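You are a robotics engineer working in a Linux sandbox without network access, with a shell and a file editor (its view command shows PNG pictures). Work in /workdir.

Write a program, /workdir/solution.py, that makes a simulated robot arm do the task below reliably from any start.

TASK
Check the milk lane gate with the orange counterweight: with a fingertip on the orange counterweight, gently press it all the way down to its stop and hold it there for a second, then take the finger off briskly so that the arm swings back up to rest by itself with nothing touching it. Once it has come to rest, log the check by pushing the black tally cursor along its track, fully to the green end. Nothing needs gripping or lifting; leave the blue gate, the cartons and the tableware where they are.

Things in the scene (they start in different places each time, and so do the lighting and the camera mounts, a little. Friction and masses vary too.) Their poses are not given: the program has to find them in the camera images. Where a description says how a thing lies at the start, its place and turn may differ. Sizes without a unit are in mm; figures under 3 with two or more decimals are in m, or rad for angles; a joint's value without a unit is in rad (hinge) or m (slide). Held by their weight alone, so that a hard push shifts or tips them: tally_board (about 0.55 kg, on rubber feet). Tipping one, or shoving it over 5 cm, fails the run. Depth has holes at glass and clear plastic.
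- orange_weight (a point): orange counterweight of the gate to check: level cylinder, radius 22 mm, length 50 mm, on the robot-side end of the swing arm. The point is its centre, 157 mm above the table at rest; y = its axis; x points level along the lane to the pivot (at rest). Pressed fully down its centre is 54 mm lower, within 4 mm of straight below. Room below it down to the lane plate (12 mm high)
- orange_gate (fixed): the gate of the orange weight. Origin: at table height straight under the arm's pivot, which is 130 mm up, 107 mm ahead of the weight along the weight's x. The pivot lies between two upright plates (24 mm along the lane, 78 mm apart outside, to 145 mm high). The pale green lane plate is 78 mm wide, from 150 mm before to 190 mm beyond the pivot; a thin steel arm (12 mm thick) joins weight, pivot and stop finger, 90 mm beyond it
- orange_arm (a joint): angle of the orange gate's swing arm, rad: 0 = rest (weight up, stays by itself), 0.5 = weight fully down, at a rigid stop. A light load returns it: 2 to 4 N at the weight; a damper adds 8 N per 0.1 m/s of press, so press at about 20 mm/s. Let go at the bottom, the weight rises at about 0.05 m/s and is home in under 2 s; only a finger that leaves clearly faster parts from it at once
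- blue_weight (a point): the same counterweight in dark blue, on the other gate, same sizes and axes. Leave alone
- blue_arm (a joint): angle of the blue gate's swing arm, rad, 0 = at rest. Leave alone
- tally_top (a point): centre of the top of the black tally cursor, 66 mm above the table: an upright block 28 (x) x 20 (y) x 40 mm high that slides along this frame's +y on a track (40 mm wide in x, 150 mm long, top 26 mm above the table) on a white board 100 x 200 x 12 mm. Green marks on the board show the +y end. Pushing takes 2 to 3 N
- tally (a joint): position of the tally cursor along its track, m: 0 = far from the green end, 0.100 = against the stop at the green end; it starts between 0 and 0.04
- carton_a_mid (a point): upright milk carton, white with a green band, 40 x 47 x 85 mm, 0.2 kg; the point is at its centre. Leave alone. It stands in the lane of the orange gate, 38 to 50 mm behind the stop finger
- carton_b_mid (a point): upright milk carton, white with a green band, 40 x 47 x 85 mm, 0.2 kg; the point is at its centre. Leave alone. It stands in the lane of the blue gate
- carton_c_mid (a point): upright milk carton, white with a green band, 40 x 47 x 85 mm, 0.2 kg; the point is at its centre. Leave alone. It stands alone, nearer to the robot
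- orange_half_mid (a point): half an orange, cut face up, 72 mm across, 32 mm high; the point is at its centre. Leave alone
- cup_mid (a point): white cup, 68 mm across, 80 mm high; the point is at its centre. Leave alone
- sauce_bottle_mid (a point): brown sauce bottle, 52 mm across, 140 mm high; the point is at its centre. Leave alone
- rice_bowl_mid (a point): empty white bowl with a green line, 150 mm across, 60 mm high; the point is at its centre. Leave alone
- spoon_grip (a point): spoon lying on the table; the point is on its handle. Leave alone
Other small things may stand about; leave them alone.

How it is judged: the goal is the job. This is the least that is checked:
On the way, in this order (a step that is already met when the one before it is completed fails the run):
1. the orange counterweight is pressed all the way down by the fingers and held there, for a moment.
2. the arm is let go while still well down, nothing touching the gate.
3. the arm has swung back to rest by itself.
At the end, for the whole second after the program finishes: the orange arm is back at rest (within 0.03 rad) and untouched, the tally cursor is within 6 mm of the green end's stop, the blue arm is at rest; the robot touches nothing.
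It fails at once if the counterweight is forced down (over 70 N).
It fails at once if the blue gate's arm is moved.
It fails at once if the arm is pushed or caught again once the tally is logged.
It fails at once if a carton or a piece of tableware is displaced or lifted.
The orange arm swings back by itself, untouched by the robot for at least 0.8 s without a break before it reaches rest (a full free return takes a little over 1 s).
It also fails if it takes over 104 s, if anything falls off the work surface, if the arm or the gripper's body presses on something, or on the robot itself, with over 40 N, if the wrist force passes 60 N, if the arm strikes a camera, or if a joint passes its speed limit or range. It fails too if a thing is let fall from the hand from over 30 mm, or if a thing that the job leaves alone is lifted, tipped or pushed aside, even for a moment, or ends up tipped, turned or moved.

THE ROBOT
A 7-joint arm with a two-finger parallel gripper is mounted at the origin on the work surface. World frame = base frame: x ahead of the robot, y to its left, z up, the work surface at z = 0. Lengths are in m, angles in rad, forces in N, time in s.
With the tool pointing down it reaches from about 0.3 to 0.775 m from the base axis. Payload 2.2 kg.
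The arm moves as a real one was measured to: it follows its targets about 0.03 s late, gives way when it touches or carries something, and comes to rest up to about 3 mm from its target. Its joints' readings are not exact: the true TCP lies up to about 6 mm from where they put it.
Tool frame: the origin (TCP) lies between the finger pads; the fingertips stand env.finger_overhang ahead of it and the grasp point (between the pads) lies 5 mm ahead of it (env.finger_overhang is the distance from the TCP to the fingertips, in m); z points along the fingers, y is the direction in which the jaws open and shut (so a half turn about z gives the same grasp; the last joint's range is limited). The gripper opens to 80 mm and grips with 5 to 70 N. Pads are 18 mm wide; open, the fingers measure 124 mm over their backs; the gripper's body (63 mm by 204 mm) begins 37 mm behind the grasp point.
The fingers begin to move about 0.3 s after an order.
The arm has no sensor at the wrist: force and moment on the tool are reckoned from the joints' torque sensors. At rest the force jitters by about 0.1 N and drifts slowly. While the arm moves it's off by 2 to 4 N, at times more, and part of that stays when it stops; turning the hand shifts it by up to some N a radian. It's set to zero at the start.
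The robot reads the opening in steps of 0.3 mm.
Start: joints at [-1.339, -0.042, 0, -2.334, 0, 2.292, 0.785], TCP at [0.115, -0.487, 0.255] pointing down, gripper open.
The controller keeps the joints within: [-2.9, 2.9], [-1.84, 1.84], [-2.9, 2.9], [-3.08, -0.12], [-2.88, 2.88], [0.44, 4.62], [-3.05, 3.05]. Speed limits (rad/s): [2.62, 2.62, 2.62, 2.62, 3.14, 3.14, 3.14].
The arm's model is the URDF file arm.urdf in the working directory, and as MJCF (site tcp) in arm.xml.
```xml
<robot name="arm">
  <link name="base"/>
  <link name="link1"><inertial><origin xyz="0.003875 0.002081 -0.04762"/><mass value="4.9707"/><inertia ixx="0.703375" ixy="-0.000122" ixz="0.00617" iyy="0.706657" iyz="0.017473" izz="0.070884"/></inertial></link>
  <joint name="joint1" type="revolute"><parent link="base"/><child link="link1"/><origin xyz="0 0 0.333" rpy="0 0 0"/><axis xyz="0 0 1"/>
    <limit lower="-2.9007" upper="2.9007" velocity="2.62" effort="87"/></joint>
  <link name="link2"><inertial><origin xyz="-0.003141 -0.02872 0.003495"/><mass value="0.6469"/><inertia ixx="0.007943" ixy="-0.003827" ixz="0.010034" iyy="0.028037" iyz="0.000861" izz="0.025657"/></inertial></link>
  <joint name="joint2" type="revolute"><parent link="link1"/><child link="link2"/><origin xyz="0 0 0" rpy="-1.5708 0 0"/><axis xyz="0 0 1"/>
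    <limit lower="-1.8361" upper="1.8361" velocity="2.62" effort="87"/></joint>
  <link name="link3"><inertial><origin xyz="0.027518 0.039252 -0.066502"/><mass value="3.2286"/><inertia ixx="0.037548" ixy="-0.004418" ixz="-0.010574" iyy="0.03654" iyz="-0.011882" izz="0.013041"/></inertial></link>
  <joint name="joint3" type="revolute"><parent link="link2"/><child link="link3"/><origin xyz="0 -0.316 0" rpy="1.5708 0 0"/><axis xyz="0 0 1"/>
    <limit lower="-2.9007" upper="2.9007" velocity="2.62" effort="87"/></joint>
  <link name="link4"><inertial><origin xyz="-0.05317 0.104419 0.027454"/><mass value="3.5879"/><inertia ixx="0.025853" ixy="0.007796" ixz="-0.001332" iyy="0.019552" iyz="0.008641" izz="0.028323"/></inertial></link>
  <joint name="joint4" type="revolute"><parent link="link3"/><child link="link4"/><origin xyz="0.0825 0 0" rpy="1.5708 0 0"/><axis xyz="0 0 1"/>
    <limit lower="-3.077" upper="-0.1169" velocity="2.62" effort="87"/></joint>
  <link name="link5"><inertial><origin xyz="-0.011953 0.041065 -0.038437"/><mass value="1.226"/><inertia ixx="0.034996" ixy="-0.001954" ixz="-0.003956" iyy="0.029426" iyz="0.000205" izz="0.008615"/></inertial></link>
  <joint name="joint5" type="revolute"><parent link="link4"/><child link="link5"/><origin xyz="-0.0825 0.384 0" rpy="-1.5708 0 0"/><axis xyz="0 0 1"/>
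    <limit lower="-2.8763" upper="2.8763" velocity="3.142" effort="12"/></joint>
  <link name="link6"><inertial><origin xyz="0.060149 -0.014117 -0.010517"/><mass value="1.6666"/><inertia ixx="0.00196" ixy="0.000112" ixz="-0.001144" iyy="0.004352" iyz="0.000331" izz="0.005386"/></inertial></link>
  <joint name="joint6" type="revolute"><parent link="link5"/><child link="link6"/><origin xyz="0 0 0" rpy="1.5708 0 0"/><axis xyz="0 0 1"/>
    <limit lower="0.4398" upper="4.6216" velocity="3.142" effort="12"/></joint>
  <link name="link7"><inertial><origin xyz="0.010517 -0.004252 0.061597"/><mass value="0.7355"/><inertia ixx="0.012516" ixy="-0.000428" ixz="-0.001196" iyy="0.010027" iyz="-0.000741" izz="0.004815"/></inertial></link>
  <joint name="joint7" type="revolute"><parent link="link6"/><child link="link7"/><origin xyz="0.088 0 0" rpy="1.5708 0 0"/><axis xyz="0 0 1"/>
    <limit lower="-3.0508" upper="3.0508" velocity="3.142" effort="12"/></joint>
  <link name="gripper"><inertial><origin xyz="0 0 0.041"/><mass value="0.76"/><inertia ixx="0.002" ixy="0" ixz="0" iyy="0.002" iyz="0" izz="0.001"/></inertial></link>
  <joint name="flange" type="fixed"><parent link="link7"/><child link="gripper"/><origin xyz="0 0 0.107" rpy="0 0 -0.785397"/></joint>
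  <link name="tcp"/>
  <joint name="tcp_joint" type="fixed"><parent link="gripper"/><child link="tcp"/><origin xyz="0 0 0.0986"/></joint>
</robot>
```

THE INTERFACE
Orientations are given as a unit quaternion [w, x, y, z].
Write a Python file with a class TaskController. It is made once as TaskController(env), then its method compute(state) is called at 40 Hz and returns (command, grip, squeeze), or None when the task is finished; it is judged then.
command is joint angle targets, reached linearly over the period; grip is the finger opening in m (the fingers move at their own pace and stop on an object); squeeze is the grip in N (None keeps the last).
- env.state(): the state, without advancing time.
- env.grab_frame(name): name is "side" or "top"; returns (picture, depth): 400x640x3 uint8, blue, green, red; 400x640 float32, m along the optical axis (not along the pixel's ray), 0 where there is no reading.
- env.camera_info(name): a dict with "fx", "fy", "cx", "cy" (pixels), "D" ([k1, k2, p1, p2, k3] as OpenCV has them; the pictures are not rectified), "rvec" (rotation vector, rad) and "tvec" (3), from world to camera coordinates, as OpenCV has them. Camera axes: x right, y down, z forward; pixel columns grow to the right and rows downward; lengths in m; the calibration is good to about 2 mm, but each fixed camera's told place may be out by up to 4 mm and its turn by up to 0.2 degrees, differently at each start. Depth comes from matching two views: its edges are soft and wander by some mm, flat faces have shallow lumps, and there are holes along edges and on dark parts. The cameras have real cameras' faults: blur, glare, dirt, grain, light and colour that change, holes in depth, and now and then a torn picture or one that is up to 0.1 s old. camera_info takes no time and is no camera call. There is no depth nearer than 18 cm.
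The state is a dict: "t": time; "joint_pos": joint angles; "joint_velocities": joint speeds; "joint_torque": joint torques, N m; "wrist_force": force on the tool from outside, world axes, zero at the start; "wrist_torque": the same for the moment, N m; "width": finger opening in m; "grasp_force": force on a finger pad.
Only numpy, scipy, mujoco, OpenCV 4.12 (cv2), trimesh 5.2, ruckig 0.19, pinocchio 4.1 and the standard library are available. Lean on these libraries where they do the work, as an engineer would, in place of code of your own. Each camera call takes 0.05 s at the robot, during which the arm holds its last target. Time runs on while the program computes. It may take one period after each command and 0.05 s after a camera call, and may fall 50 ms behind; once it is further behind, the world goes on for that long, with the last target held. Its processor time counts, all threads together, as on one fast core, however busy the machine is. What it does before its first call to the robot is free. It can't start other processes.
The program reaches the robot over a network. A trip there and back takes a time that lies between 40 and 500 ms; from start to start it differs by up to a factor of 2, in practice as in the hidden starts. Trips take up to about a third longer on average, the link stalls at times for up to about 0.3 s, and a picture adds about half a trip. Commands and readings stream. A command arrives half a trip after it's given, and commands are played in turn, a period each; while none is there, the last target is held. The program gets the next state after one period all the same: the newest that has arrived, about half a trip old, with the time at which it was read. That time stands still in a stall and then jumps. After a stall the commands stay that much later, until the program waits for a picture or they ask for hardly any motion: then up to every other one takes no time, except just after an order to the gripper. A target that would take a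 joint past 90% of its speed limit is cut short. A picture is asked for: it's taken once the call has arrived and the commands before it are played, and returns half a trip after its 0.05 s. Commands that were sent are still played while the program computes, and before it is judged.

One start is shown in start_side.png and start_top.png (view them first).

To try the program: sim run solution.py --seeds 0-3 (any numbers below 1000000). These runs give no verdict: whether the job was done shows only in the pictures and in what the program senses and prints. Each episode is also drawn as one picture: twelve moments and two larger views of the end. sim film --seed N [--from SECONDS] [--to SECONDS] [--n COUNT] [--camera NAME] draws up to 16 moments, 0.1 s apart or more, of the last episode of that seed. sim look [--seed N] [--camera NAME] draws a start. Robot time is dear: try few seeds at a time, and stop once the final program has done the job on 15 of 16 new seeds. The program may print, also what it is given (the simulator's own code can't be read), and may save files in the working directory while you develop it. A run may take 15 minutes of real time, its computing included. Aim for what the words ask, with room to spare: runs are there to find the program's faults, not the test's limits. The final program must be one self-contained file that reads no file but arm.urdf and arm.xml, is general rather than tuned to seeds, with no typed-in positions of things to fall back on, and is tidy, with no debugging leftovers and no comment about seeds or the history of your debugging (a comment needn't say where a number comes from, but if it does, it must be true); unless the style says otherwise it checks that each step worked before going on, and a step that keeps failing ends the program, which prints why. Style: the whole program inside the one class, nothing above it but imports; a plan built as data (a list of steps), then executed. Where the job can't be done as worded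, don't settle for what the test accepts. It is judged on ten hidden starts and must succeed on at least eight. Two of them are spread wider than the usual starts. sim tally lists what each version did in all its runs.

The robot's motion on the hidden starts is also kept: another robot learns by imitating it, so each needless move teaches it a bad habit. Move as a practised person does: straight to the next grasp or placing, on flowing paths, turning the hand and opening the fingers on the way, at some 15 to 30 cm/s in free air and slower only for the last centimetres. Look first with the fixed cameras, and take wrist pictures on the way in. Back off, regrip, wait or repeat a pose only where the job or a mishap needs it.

View /workdir/start_side.png

View /workdir/start_top.png

```bash
cd /workdir; ls -la; cat arm.xml; sim --help; sim run --help; sim look --help; nproc
```

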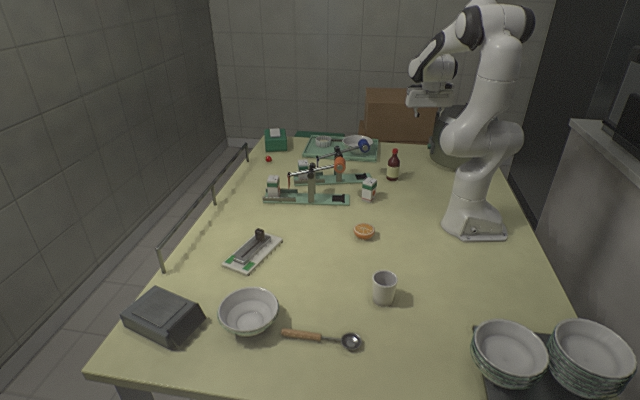

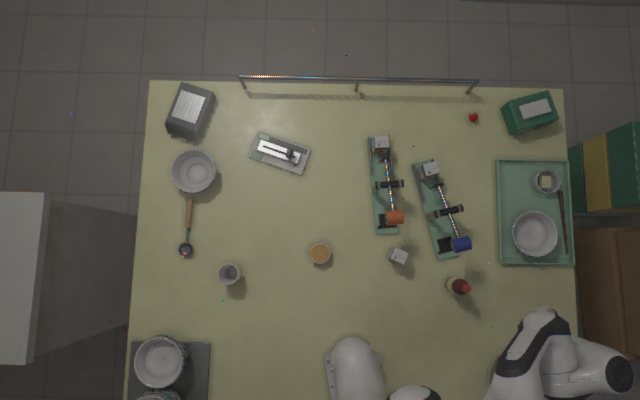

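```text
total 660
drwxr-xr-x  3 agent agent   4096 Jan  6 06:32 .
drwxr-xr-x 23 root  root    4096 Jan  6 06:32 ..
-rw-r--r--  1 agent agent   3568 Jan  1  1970 arm.urdf
-rw-r--r--  1 agent agent   2535 Jan  1  1970 arm.xml
drwxr-xr-x  2 agent agent   4096 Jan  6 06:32 pics
-rw-r--r--  1 agent agent 350431 Jan  1  1970 start_side.png
-rw-r--r--  1 agent agent 299362 Jan  1  1970 start_top.png
<mujoco model="arm">
  <compiler angle="radian" eulerseq="XYZ"/>
  <worldbody>
    <body name="link1" pos="0 0 0.333" euler="0 0 0">
      <joint name="joint1" axis="0 0 1" range="-2.9007 2.9007" armature="0.152"/>
      <inertial pos="0.003875 0.002081 -0.04762" mass="4.9707" fullinertia="0.703375 0.706657 0.070884 -0.000122 0.00617 0.017473"/>
      <body name="link2" pos="0 0 0" euler="-1.5708 0 0">
        <joint name="joint2" axis="0 0 1" range="-1.8361 1.8361" armature="0.056"/>
        <inertial pos="-0.003141 -0.02872 0.003495" mass="0.6469" fullinertia="0.007943 0.028037 0.025657 -0.003827 0.010034 0.000861"/>
        <body name="link3" pos="0 -0.316 0" euler="1.5708 0 0">
          <joint name="joint3" axis="0 0 1" range="-2.9007 2.9007" armature="0.11"/>
          <inertial pos="0.027518 0.039252 -0.066502" mass="3.2286" fullinertia="0.037548 0.03654 0.013041 -0.004418 -0.010574 -0.011882"/>
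          <body name="link4" pos="0.0825 0 0" euler="1.5708 0 0">
            <joint name="joint4" axis="0 0 1" range="-3.077 -0.1169" armature="0.195"/>
            <inertial pos="-0.05317 0.104419 0.027454" mass="3.5879" fullinertia="0.025853 0.019552 0.028323 0.007796 -0.001332 0.008641"/>
            <body name="link5" pos="-0.0825 0.384 0" euler="-1.5708 0 0">
              <joint name="joint5" axis="0 0 1" range="-2.8763 2.8763" armature="0.11"/>
              <inertial pos="-0.011953 0.041065 -0.038437" mass="1.226" fullinertia="0.034996 0.029426 0.008615 -0.001954 -0.003956 0.000205"/>
              <body name="link6" pos="0 0 0" euler="1.5708 0 0">
                <joint name="joint6" axis="0 0 1" range="0.4398 4.6216" armature="0.115"/>
                <inertial pos="0.060149 -0.014117 -0.010517" mass="1.6666" fullinertia="0.00196 0.004352 0.005386 0.000112 -0.001144 0.000331"/>
                <body name="link7" pos="0.088 0 0" euler="1.5708 0 0">
                  <joint name="joint7" axis="0 0 1" range="-3.0508 3.0508" armature="0.0372"/>
                  <inertial pos="0.010517 -0.004252 0.061597" mass="0.7355" fullinertia="0.012516 0.010027 0.004815 -0.000428 -0.001196 -0.000741"/>
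                  <body name="gripper" pos="0 0 0.107" euler="0 0 -0.785397">
                    <inertial pos="0 0 0.041" mass="0.76" diaginertia="0.002 0.002 0.001"/>
                    <site name="tcp" pos="0 0 0.0986"/>
                  </body>
                </body>
              </body>
            </body>
          </body>
        </body>
      </body>
    </body>
  </worldbody>
</mujoco>usage: sim [-h] {run,look,film,tally} ...

positional arguments:
  {run,look,film,tally}

options:
  -h, --help            show this help message and exit
usage: sim run [-h] [--seeds SEEDS] [--film] program

positional arguments:
  program

options:
  -h, --help     show this help message and exit
  --seeds SEEDS
  --film
usage: sim look [-h] [--seed SEED] [--camera CAMERA]

options:
  -h, --help       show this help message and exit
  --seed SEED
  --camera CAMERA
4
```

```bash
cd /workdir; mkdir -p data; cat > probe.py <<'E'
import numpy as np, pickle, os, time
class TaskController:
    def __init__(s, env):
        s.env=env
        d={'fo':env.finger_overhang,'st':env.state()}
        print([a for a in dir(env) if not a.startswith('_')], d)
        for c in ('top','side'):
            d[c+'_info']=env.camera_info(c)
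            d[c]=[]
            for i in range(3):
                d[c].append(env.grab_frame(c)); print(c, env.state()['t'])
        n=len(os.listdir('data'))
        pickle.dump(d,open('data/d%03d_%d.pkl'%(n,os.getpid()),'wb'))
        print(n,d['top_info'],d['side_info'])
    def compute(s,state): return None
E
time sim run probe.py --seeds 0-1; ls data pics
```

```text
seed 0: ran (5.29 s)
  peaks (forces smoothed over 0.04 s; joint_speed as a share of its limit): {'wrist_N': 0.05, 'joint_speed': 0.0}
  printed:
    ['MotionError', 'camera_info', 'finger_overhang', 'grab_frame', 'state'] {'fo': 0.0136, 'st': {'t': 0.0, 'joint_pos': array([-1.33911609e+00, -4.19618366e-02,  1.30606975e-04, -2.33599558e+00,
            3.61295154e-05,  2.29212233e+00,  7.85445799e-01]), 'joint_velocities': array([-0.00175348, -0.00035354, -0.00162368,  0.0012927 ,  0.00116047,
            0.00218027, -0.00016465]), 'joint_torque': array([-3.95407786e-02, -2.72852933e+01, -2.15369455e-02,  2.15897567e+01,
            4.64478521e-01,  2.57532746e+00,  1.28421630e-01]), 'wrist_force': array([0., 0., 0.]), 'wrist_torque': array([-0.00248049, -0.00160448, -0.00373106]), 'grasp_force': 0.0, 'width': 0.080352}}
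    top 0.4833
    top 1.1833
    top 1.8
    side 2.5
    side 3.05
    side 3.775
    0 {'fx': 385.01666666666665, 'fy': 385.1333333333334, 'cx': 322.5444444444445, 'cy': 201.2722222222222, 'D': array([ 5.900e-03, -4.444e-02, -1.500e-04, -7.000e-05,  3.001e-02]), 'rvec': array([ 2.15550322, -2.12885042,  0.16267963]), 'tvec': array([0.09826392, 0.51723268, 1.25883895])} {'fx': 385.92777777777775, 'fy': 385.7611111111111, 'cx': 319.6722222222222, 'cy': 204.13333333333333, 'D': array([-7.390e-03, -5.318e-02, -5.800e-04,  2.000e-05,  3.621e-02]), 'rvec': array([ 0.21231104, -2.66651324,  1.48265009]), 'tvec': array([0.51971513, 0.08356861, 1.38198835])}
seed 1: ran (4.08 s)
  peaks (forces smoothed over 0.04 s; joint_speed as a share of its limit): {'wrist_N': 0.05, 'joint_speed': 0.0}
  printed:
    ['MotionError', 'camera_info', 'finger_overhang', 'grab_frame', 'state'] {'fo': 0.0136, 'st': {'t': 0.0, 'joint_pos': array([-1.33909677e+00, -4.19441295e-02,  1.03661689e-04, -2.33601481e+00,
            4.15875483e-05,  2.29217344e+00,  7.85407609e-01]), 'joint_velocities': array([-0.00150312,  0.00028229,  0.00164276,  0.00277382,  0.00137538,
            0.0008807 ,  0.00032585]), 'joint_torque': array([-3.36130343e-02, -2.72411852e+01, -3.32599138e-04,  2.16422624e+01,
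            5.03769410e-01,  2.59226804e+00,  1.27731017e-01]), 'wrist_force': array([0., 0., 0.]), 'wrist_torque': array([ 0.00368184, -0.00842389,  0.00249229]), 'grasp_force': 0.0, 'width': 0.080352}}
    top 0.325
    top 0.7667
    top 1.2083
    side 1.65
    side 2.175
    side 2.6333
    1 {'fx': 385.01666666666665, 'fy': 385.1333333333334, 'cx': 322.5444444444445, 'cy': 201.2722222222222, 'D': array([ 5.900e-03, -4.444e-02, -1.500e-04, -7.000e-05,  3.001e-02]), 'rvec': array([ 2.16870333, -2.13395787,  0.19534786]), 'tvec': array([0.08421677, 0.52251466, 1.2425719 ])} {'fx': 385.92777777777775, 'fy': 385.7611111111111, 'cx': 319.6722222222222, 'cy': 204.13333333333333, 'D': array([-7.390e-03, -5.318e-02, -5.800e-04,  2.000e-05,  3.621e-02]), 'rvec': array([ 0.17814367, -2.6764621 ,  1.49994033]), 'tvec': array([0.50276246, 0.08506579, 1.3875356 ])}
2 run
data:
d000_937.pkl
d001_938.pkl

pics:

real	0m19.734s
user	0m0.031s
sys	0m0.013s
```

```bash
cd /workdir; sim run probe.py --seeds 2-13 | grep -E "^seed|^    [0-9]+ " | cut -c1-40; ls data; cat > v.py <<'E'
import pickle,glob,cv2,numpy as np
fs=sorted(glob.glob('data/*.pkl'))
ims=[pickle.load(open(f,'rb'))['top'][0][0][40:340,140:580] for f in fs[:12]]
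cv2.imwrite('o.png',np.vstack([np.hstack(ims[i:i+4]) for i in range(0,12,4)]))
d=pickle.load(open(fs[0],'rb'))
def col(D,lo,hi): 
    c=cv2.applyColorMap(np.clip((D-lo)/(hi-lo)*255,0,255).astype('u1'),cv2.COLORMAP_TURBO); c[D==0]=0; return c
a,D=d['top'][0]; b,E=d['side'][0]
up=lambda x:cv2.resize(x,None,fx=3,fy=3,interpolation=cv2.INTER_NEAREST)
cv2.imwrite('o2.png',np.vstack([np.hstack([up(a[110:290,230:500]),up(col(D,1.05,1.35)[110:290,230:500])]),np.hstack([up(b[120:300,180:450]),up(col(E,.8,1.7)[120:300,180:450])])]))
E
python3 v.py
```

View /workdir/o.png

View /workdir/o2.png

```text
seed 2: ran (3.79 s)
    5 {'fx': 385.01666666666665, 'fy': 3
seed 3: ran (4.68 s)
    4 {'fx': 385.01666666666665, 'fy': 3
seed 4: ran (3.98 s)
    3 {'fx': 385.01666666666665, 'fy': 3
seed 5: ran (3.89 s, 0.06 s of it while 
    2 {'fx': 385.01666666666665, 'fy': 3
seed 6: ran (4.75 s)
    8 {'fx': 385.01666666666665, 'fy': 3
seed 7: ran (4.42 s)
    7 {'fx': 385.01666666666665, 'fy': 3
seed 8: ran (3.95 s)
    6 {'fx': 385.01666666666665, 'fy': 3
seed 9: ran (4.64 s)
    9 {'fx': 385.01666666666665, 'fy': 3
seed 10: ran (3.74 s)
    11 {'fx': 385.01666666666665, 'fy': 
seed 11: ran (4.42 s)
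    10 {'fx': 385.01666666666665, 'fy': 
seed 12: ran (5.36 s)
    12 {'fx': 385.01666666666665, 'fy': 
seed 13: ran (5.42 s)
    13 {'fx': 385.01666666666665, 'fy': 
d000_937.pkl
d001_938.pkl
d002_1572.pkl
d003_1569.pkl
d004_1570.pkl
d005_1571.pkl
d006_2791.pkl
d007_2788.pkl
d008_2785.pkl
d009_2794.pkl
d010_4004.pkl
d011_4001.pkl
d012_4007.pkl
d013_4010.pkl
```

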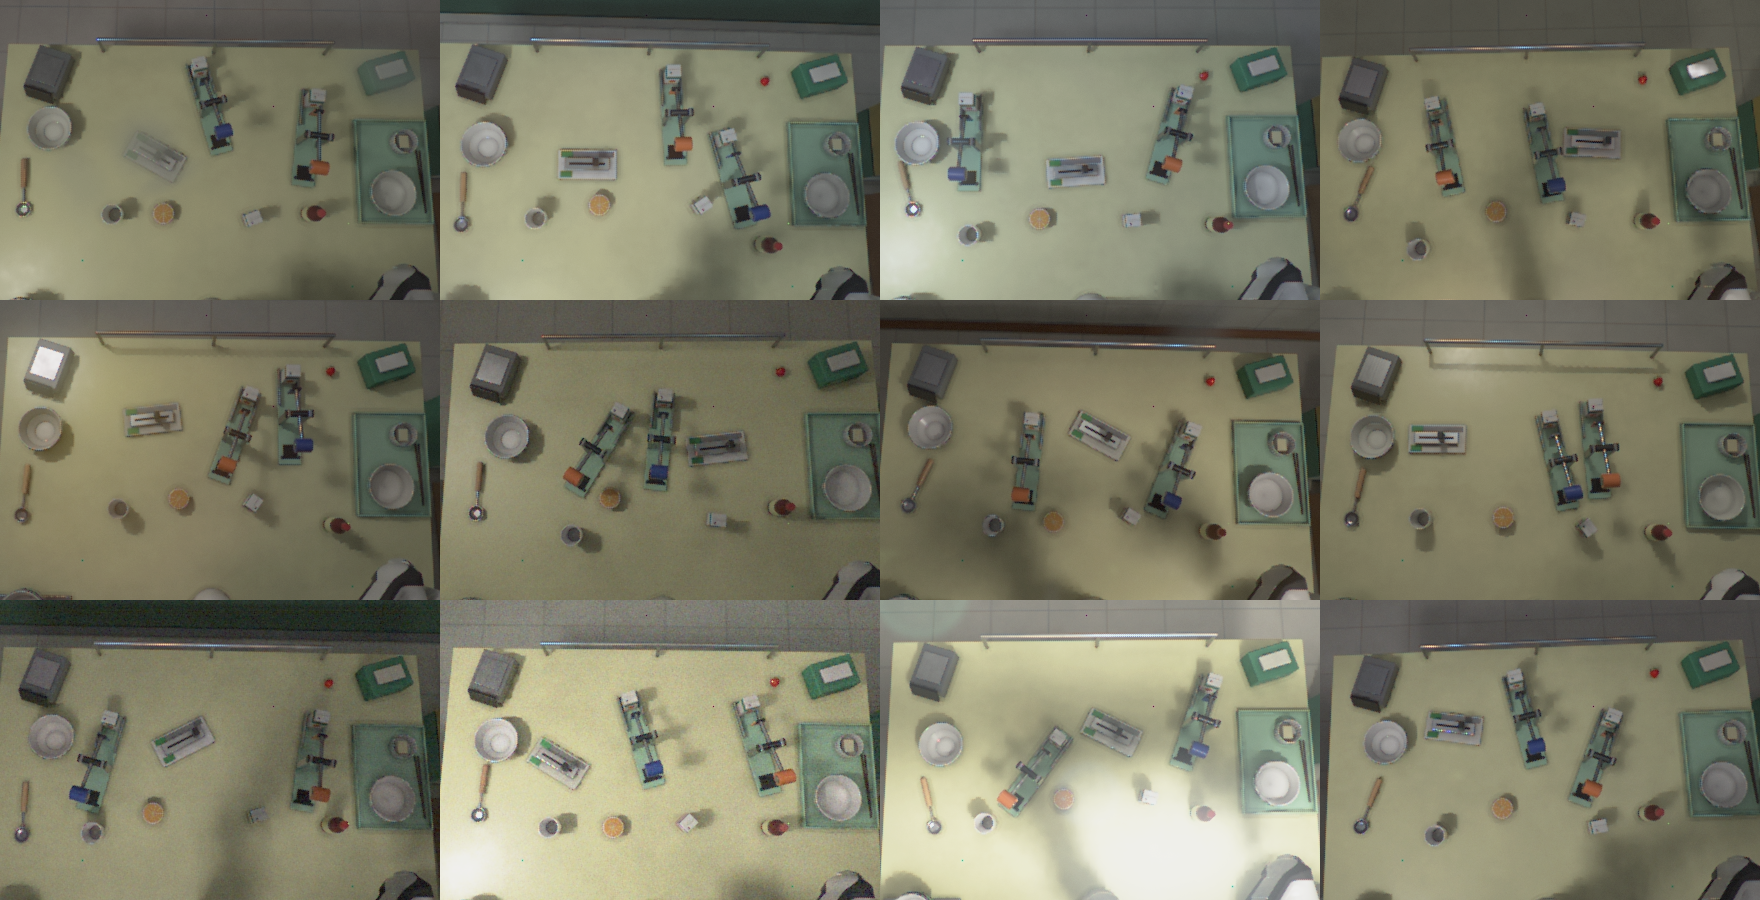

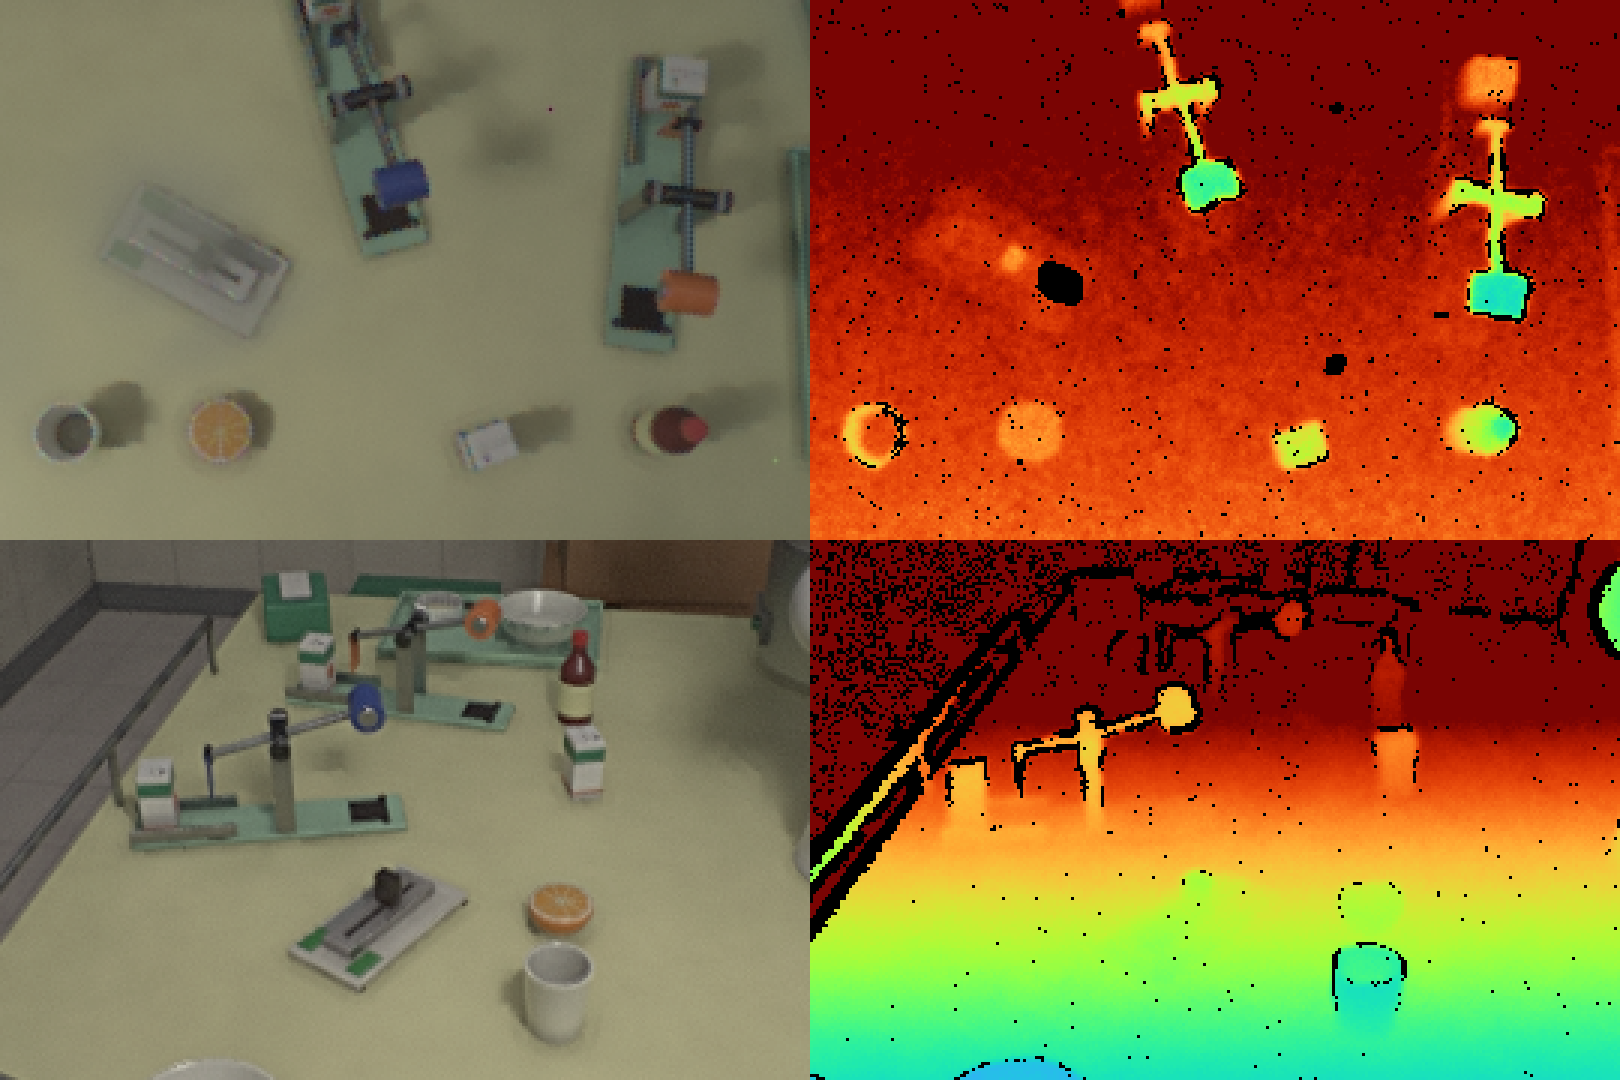

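```bash
cd /workdir; cat > v.py <<'E'
import pickle,glob,cv2,numpy as np
fs=sorted(glob.glob('data/*.pkl'))
def cloud(D,I):
    K=np.array([[I['fx'],0,I['cx']],[0,I['fy'],I['cy']],[0,0,1]])
    v,u=np.mgrid[:400,:640]
    r=cv2.undistortPoints(np.stack([u,v],-1).reshape(-1,1,2).astype('f4'),K,I['D']).reshape(400,640,2)
    R=cv2.Rodrigues(I['rvec'])[0]
    P=np.dstack([r,np.ones((400,640))])*D[...,None]
    return (P-I['tvec'])@R, -R.T@I['tvec']
def col(D,lo,hi,m): 
    c=cv2.applyColorMap(np.clip((D-lo)/(hi-lo)*255,0,255).astype('u1'),cv2.COLORMAP_TURBO); c[m]=0; return c
ims=[];s=[]
for f in fs[:12]:
    d=pickle.load(open(f,'rb'))
    a,D=d['top'][0]; P,c=cloud(D,d['top_info']); 
    ims.append(col(P[...,2],-.02,.12,D==0)[40:340,140:580])
    Q,c2=cloud(d['side'][0][1],d['side_info'])
    for X in (P,Q):
        m=(abs(X[...,0]-.5)<.25)&(abs(X[...,1])<.4)&(abs(X[...,2])<.015)
        print(np.median(X[m][:,2]).round(4),X[m][:,2].std().round(4),end=' ')
    print(c.round(3),c2.round(3))
    s.append(cv2.resize(d['side'][0][0][120:320,160:453],(440,300),interpolation=cv2.INTER_CUBIC))
cv2.imwrite('o.png',np.vstack([np.hstack(ims[i:i+4]) for i in range(0,12,4)]))
cv2.imwrite('o2.png',np.vstack([np.hstack(s[i:i+4]) for i in range(0,12,4)]))
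E
python3 v.py
```

View /workdir/o.png

View /workdir/o2.png

```text
0.0057 0.0045 -0.0052 0.005 [0.319 0.103 1.323] [0.327 1.198 0.803]
-0.0007 0.0055 0.0005 0.0043 [0.321 0.123 1.306] [0.343 1.196 0.798]
-0.001 0.0054 -0.0003 0.0047 [0.324 0.103 1.338] [0.334 1.196 0.815]
-0.0026 0.0057 -0.0022 0.0052 [0.338 0.094 1.331] [0.32  1.208 0.796]
0.0037 0.0049 0.0018 0.0041 [0.346 0.092 1.338] [0.344 1.207 0.794]
-0.0017 0.0054 0.0013 0.0045 [0.317 0.095 1.305] [0.327 1.206 0.806]
0.0038 0.0049 0.0052 0.0037 [0.32  0.118 1.339] [0.352 1.217 0.796]
0.0022 0.005 0.0036 0.0038 [0.307 0.103 1.314] [0.32  1.191 0.795]
0.0051 0.0045 0.0033 0.0044 [0.317 0.107 1.303] [0.329 1.22  0.787]
0.0039 0.0052 -0.0075 0.006 [0.334 0.097 1.322] [0.319 1.219 0.801]
0.0012 0.0055 0.0027 0.004 [0.333 0.104 1.339] [0.343 1.185 0.805]
-0.0033 0.0057 -0.0034 0.0054 [0.316 0.097 1.326] [0.337 1.22  0.794]
```

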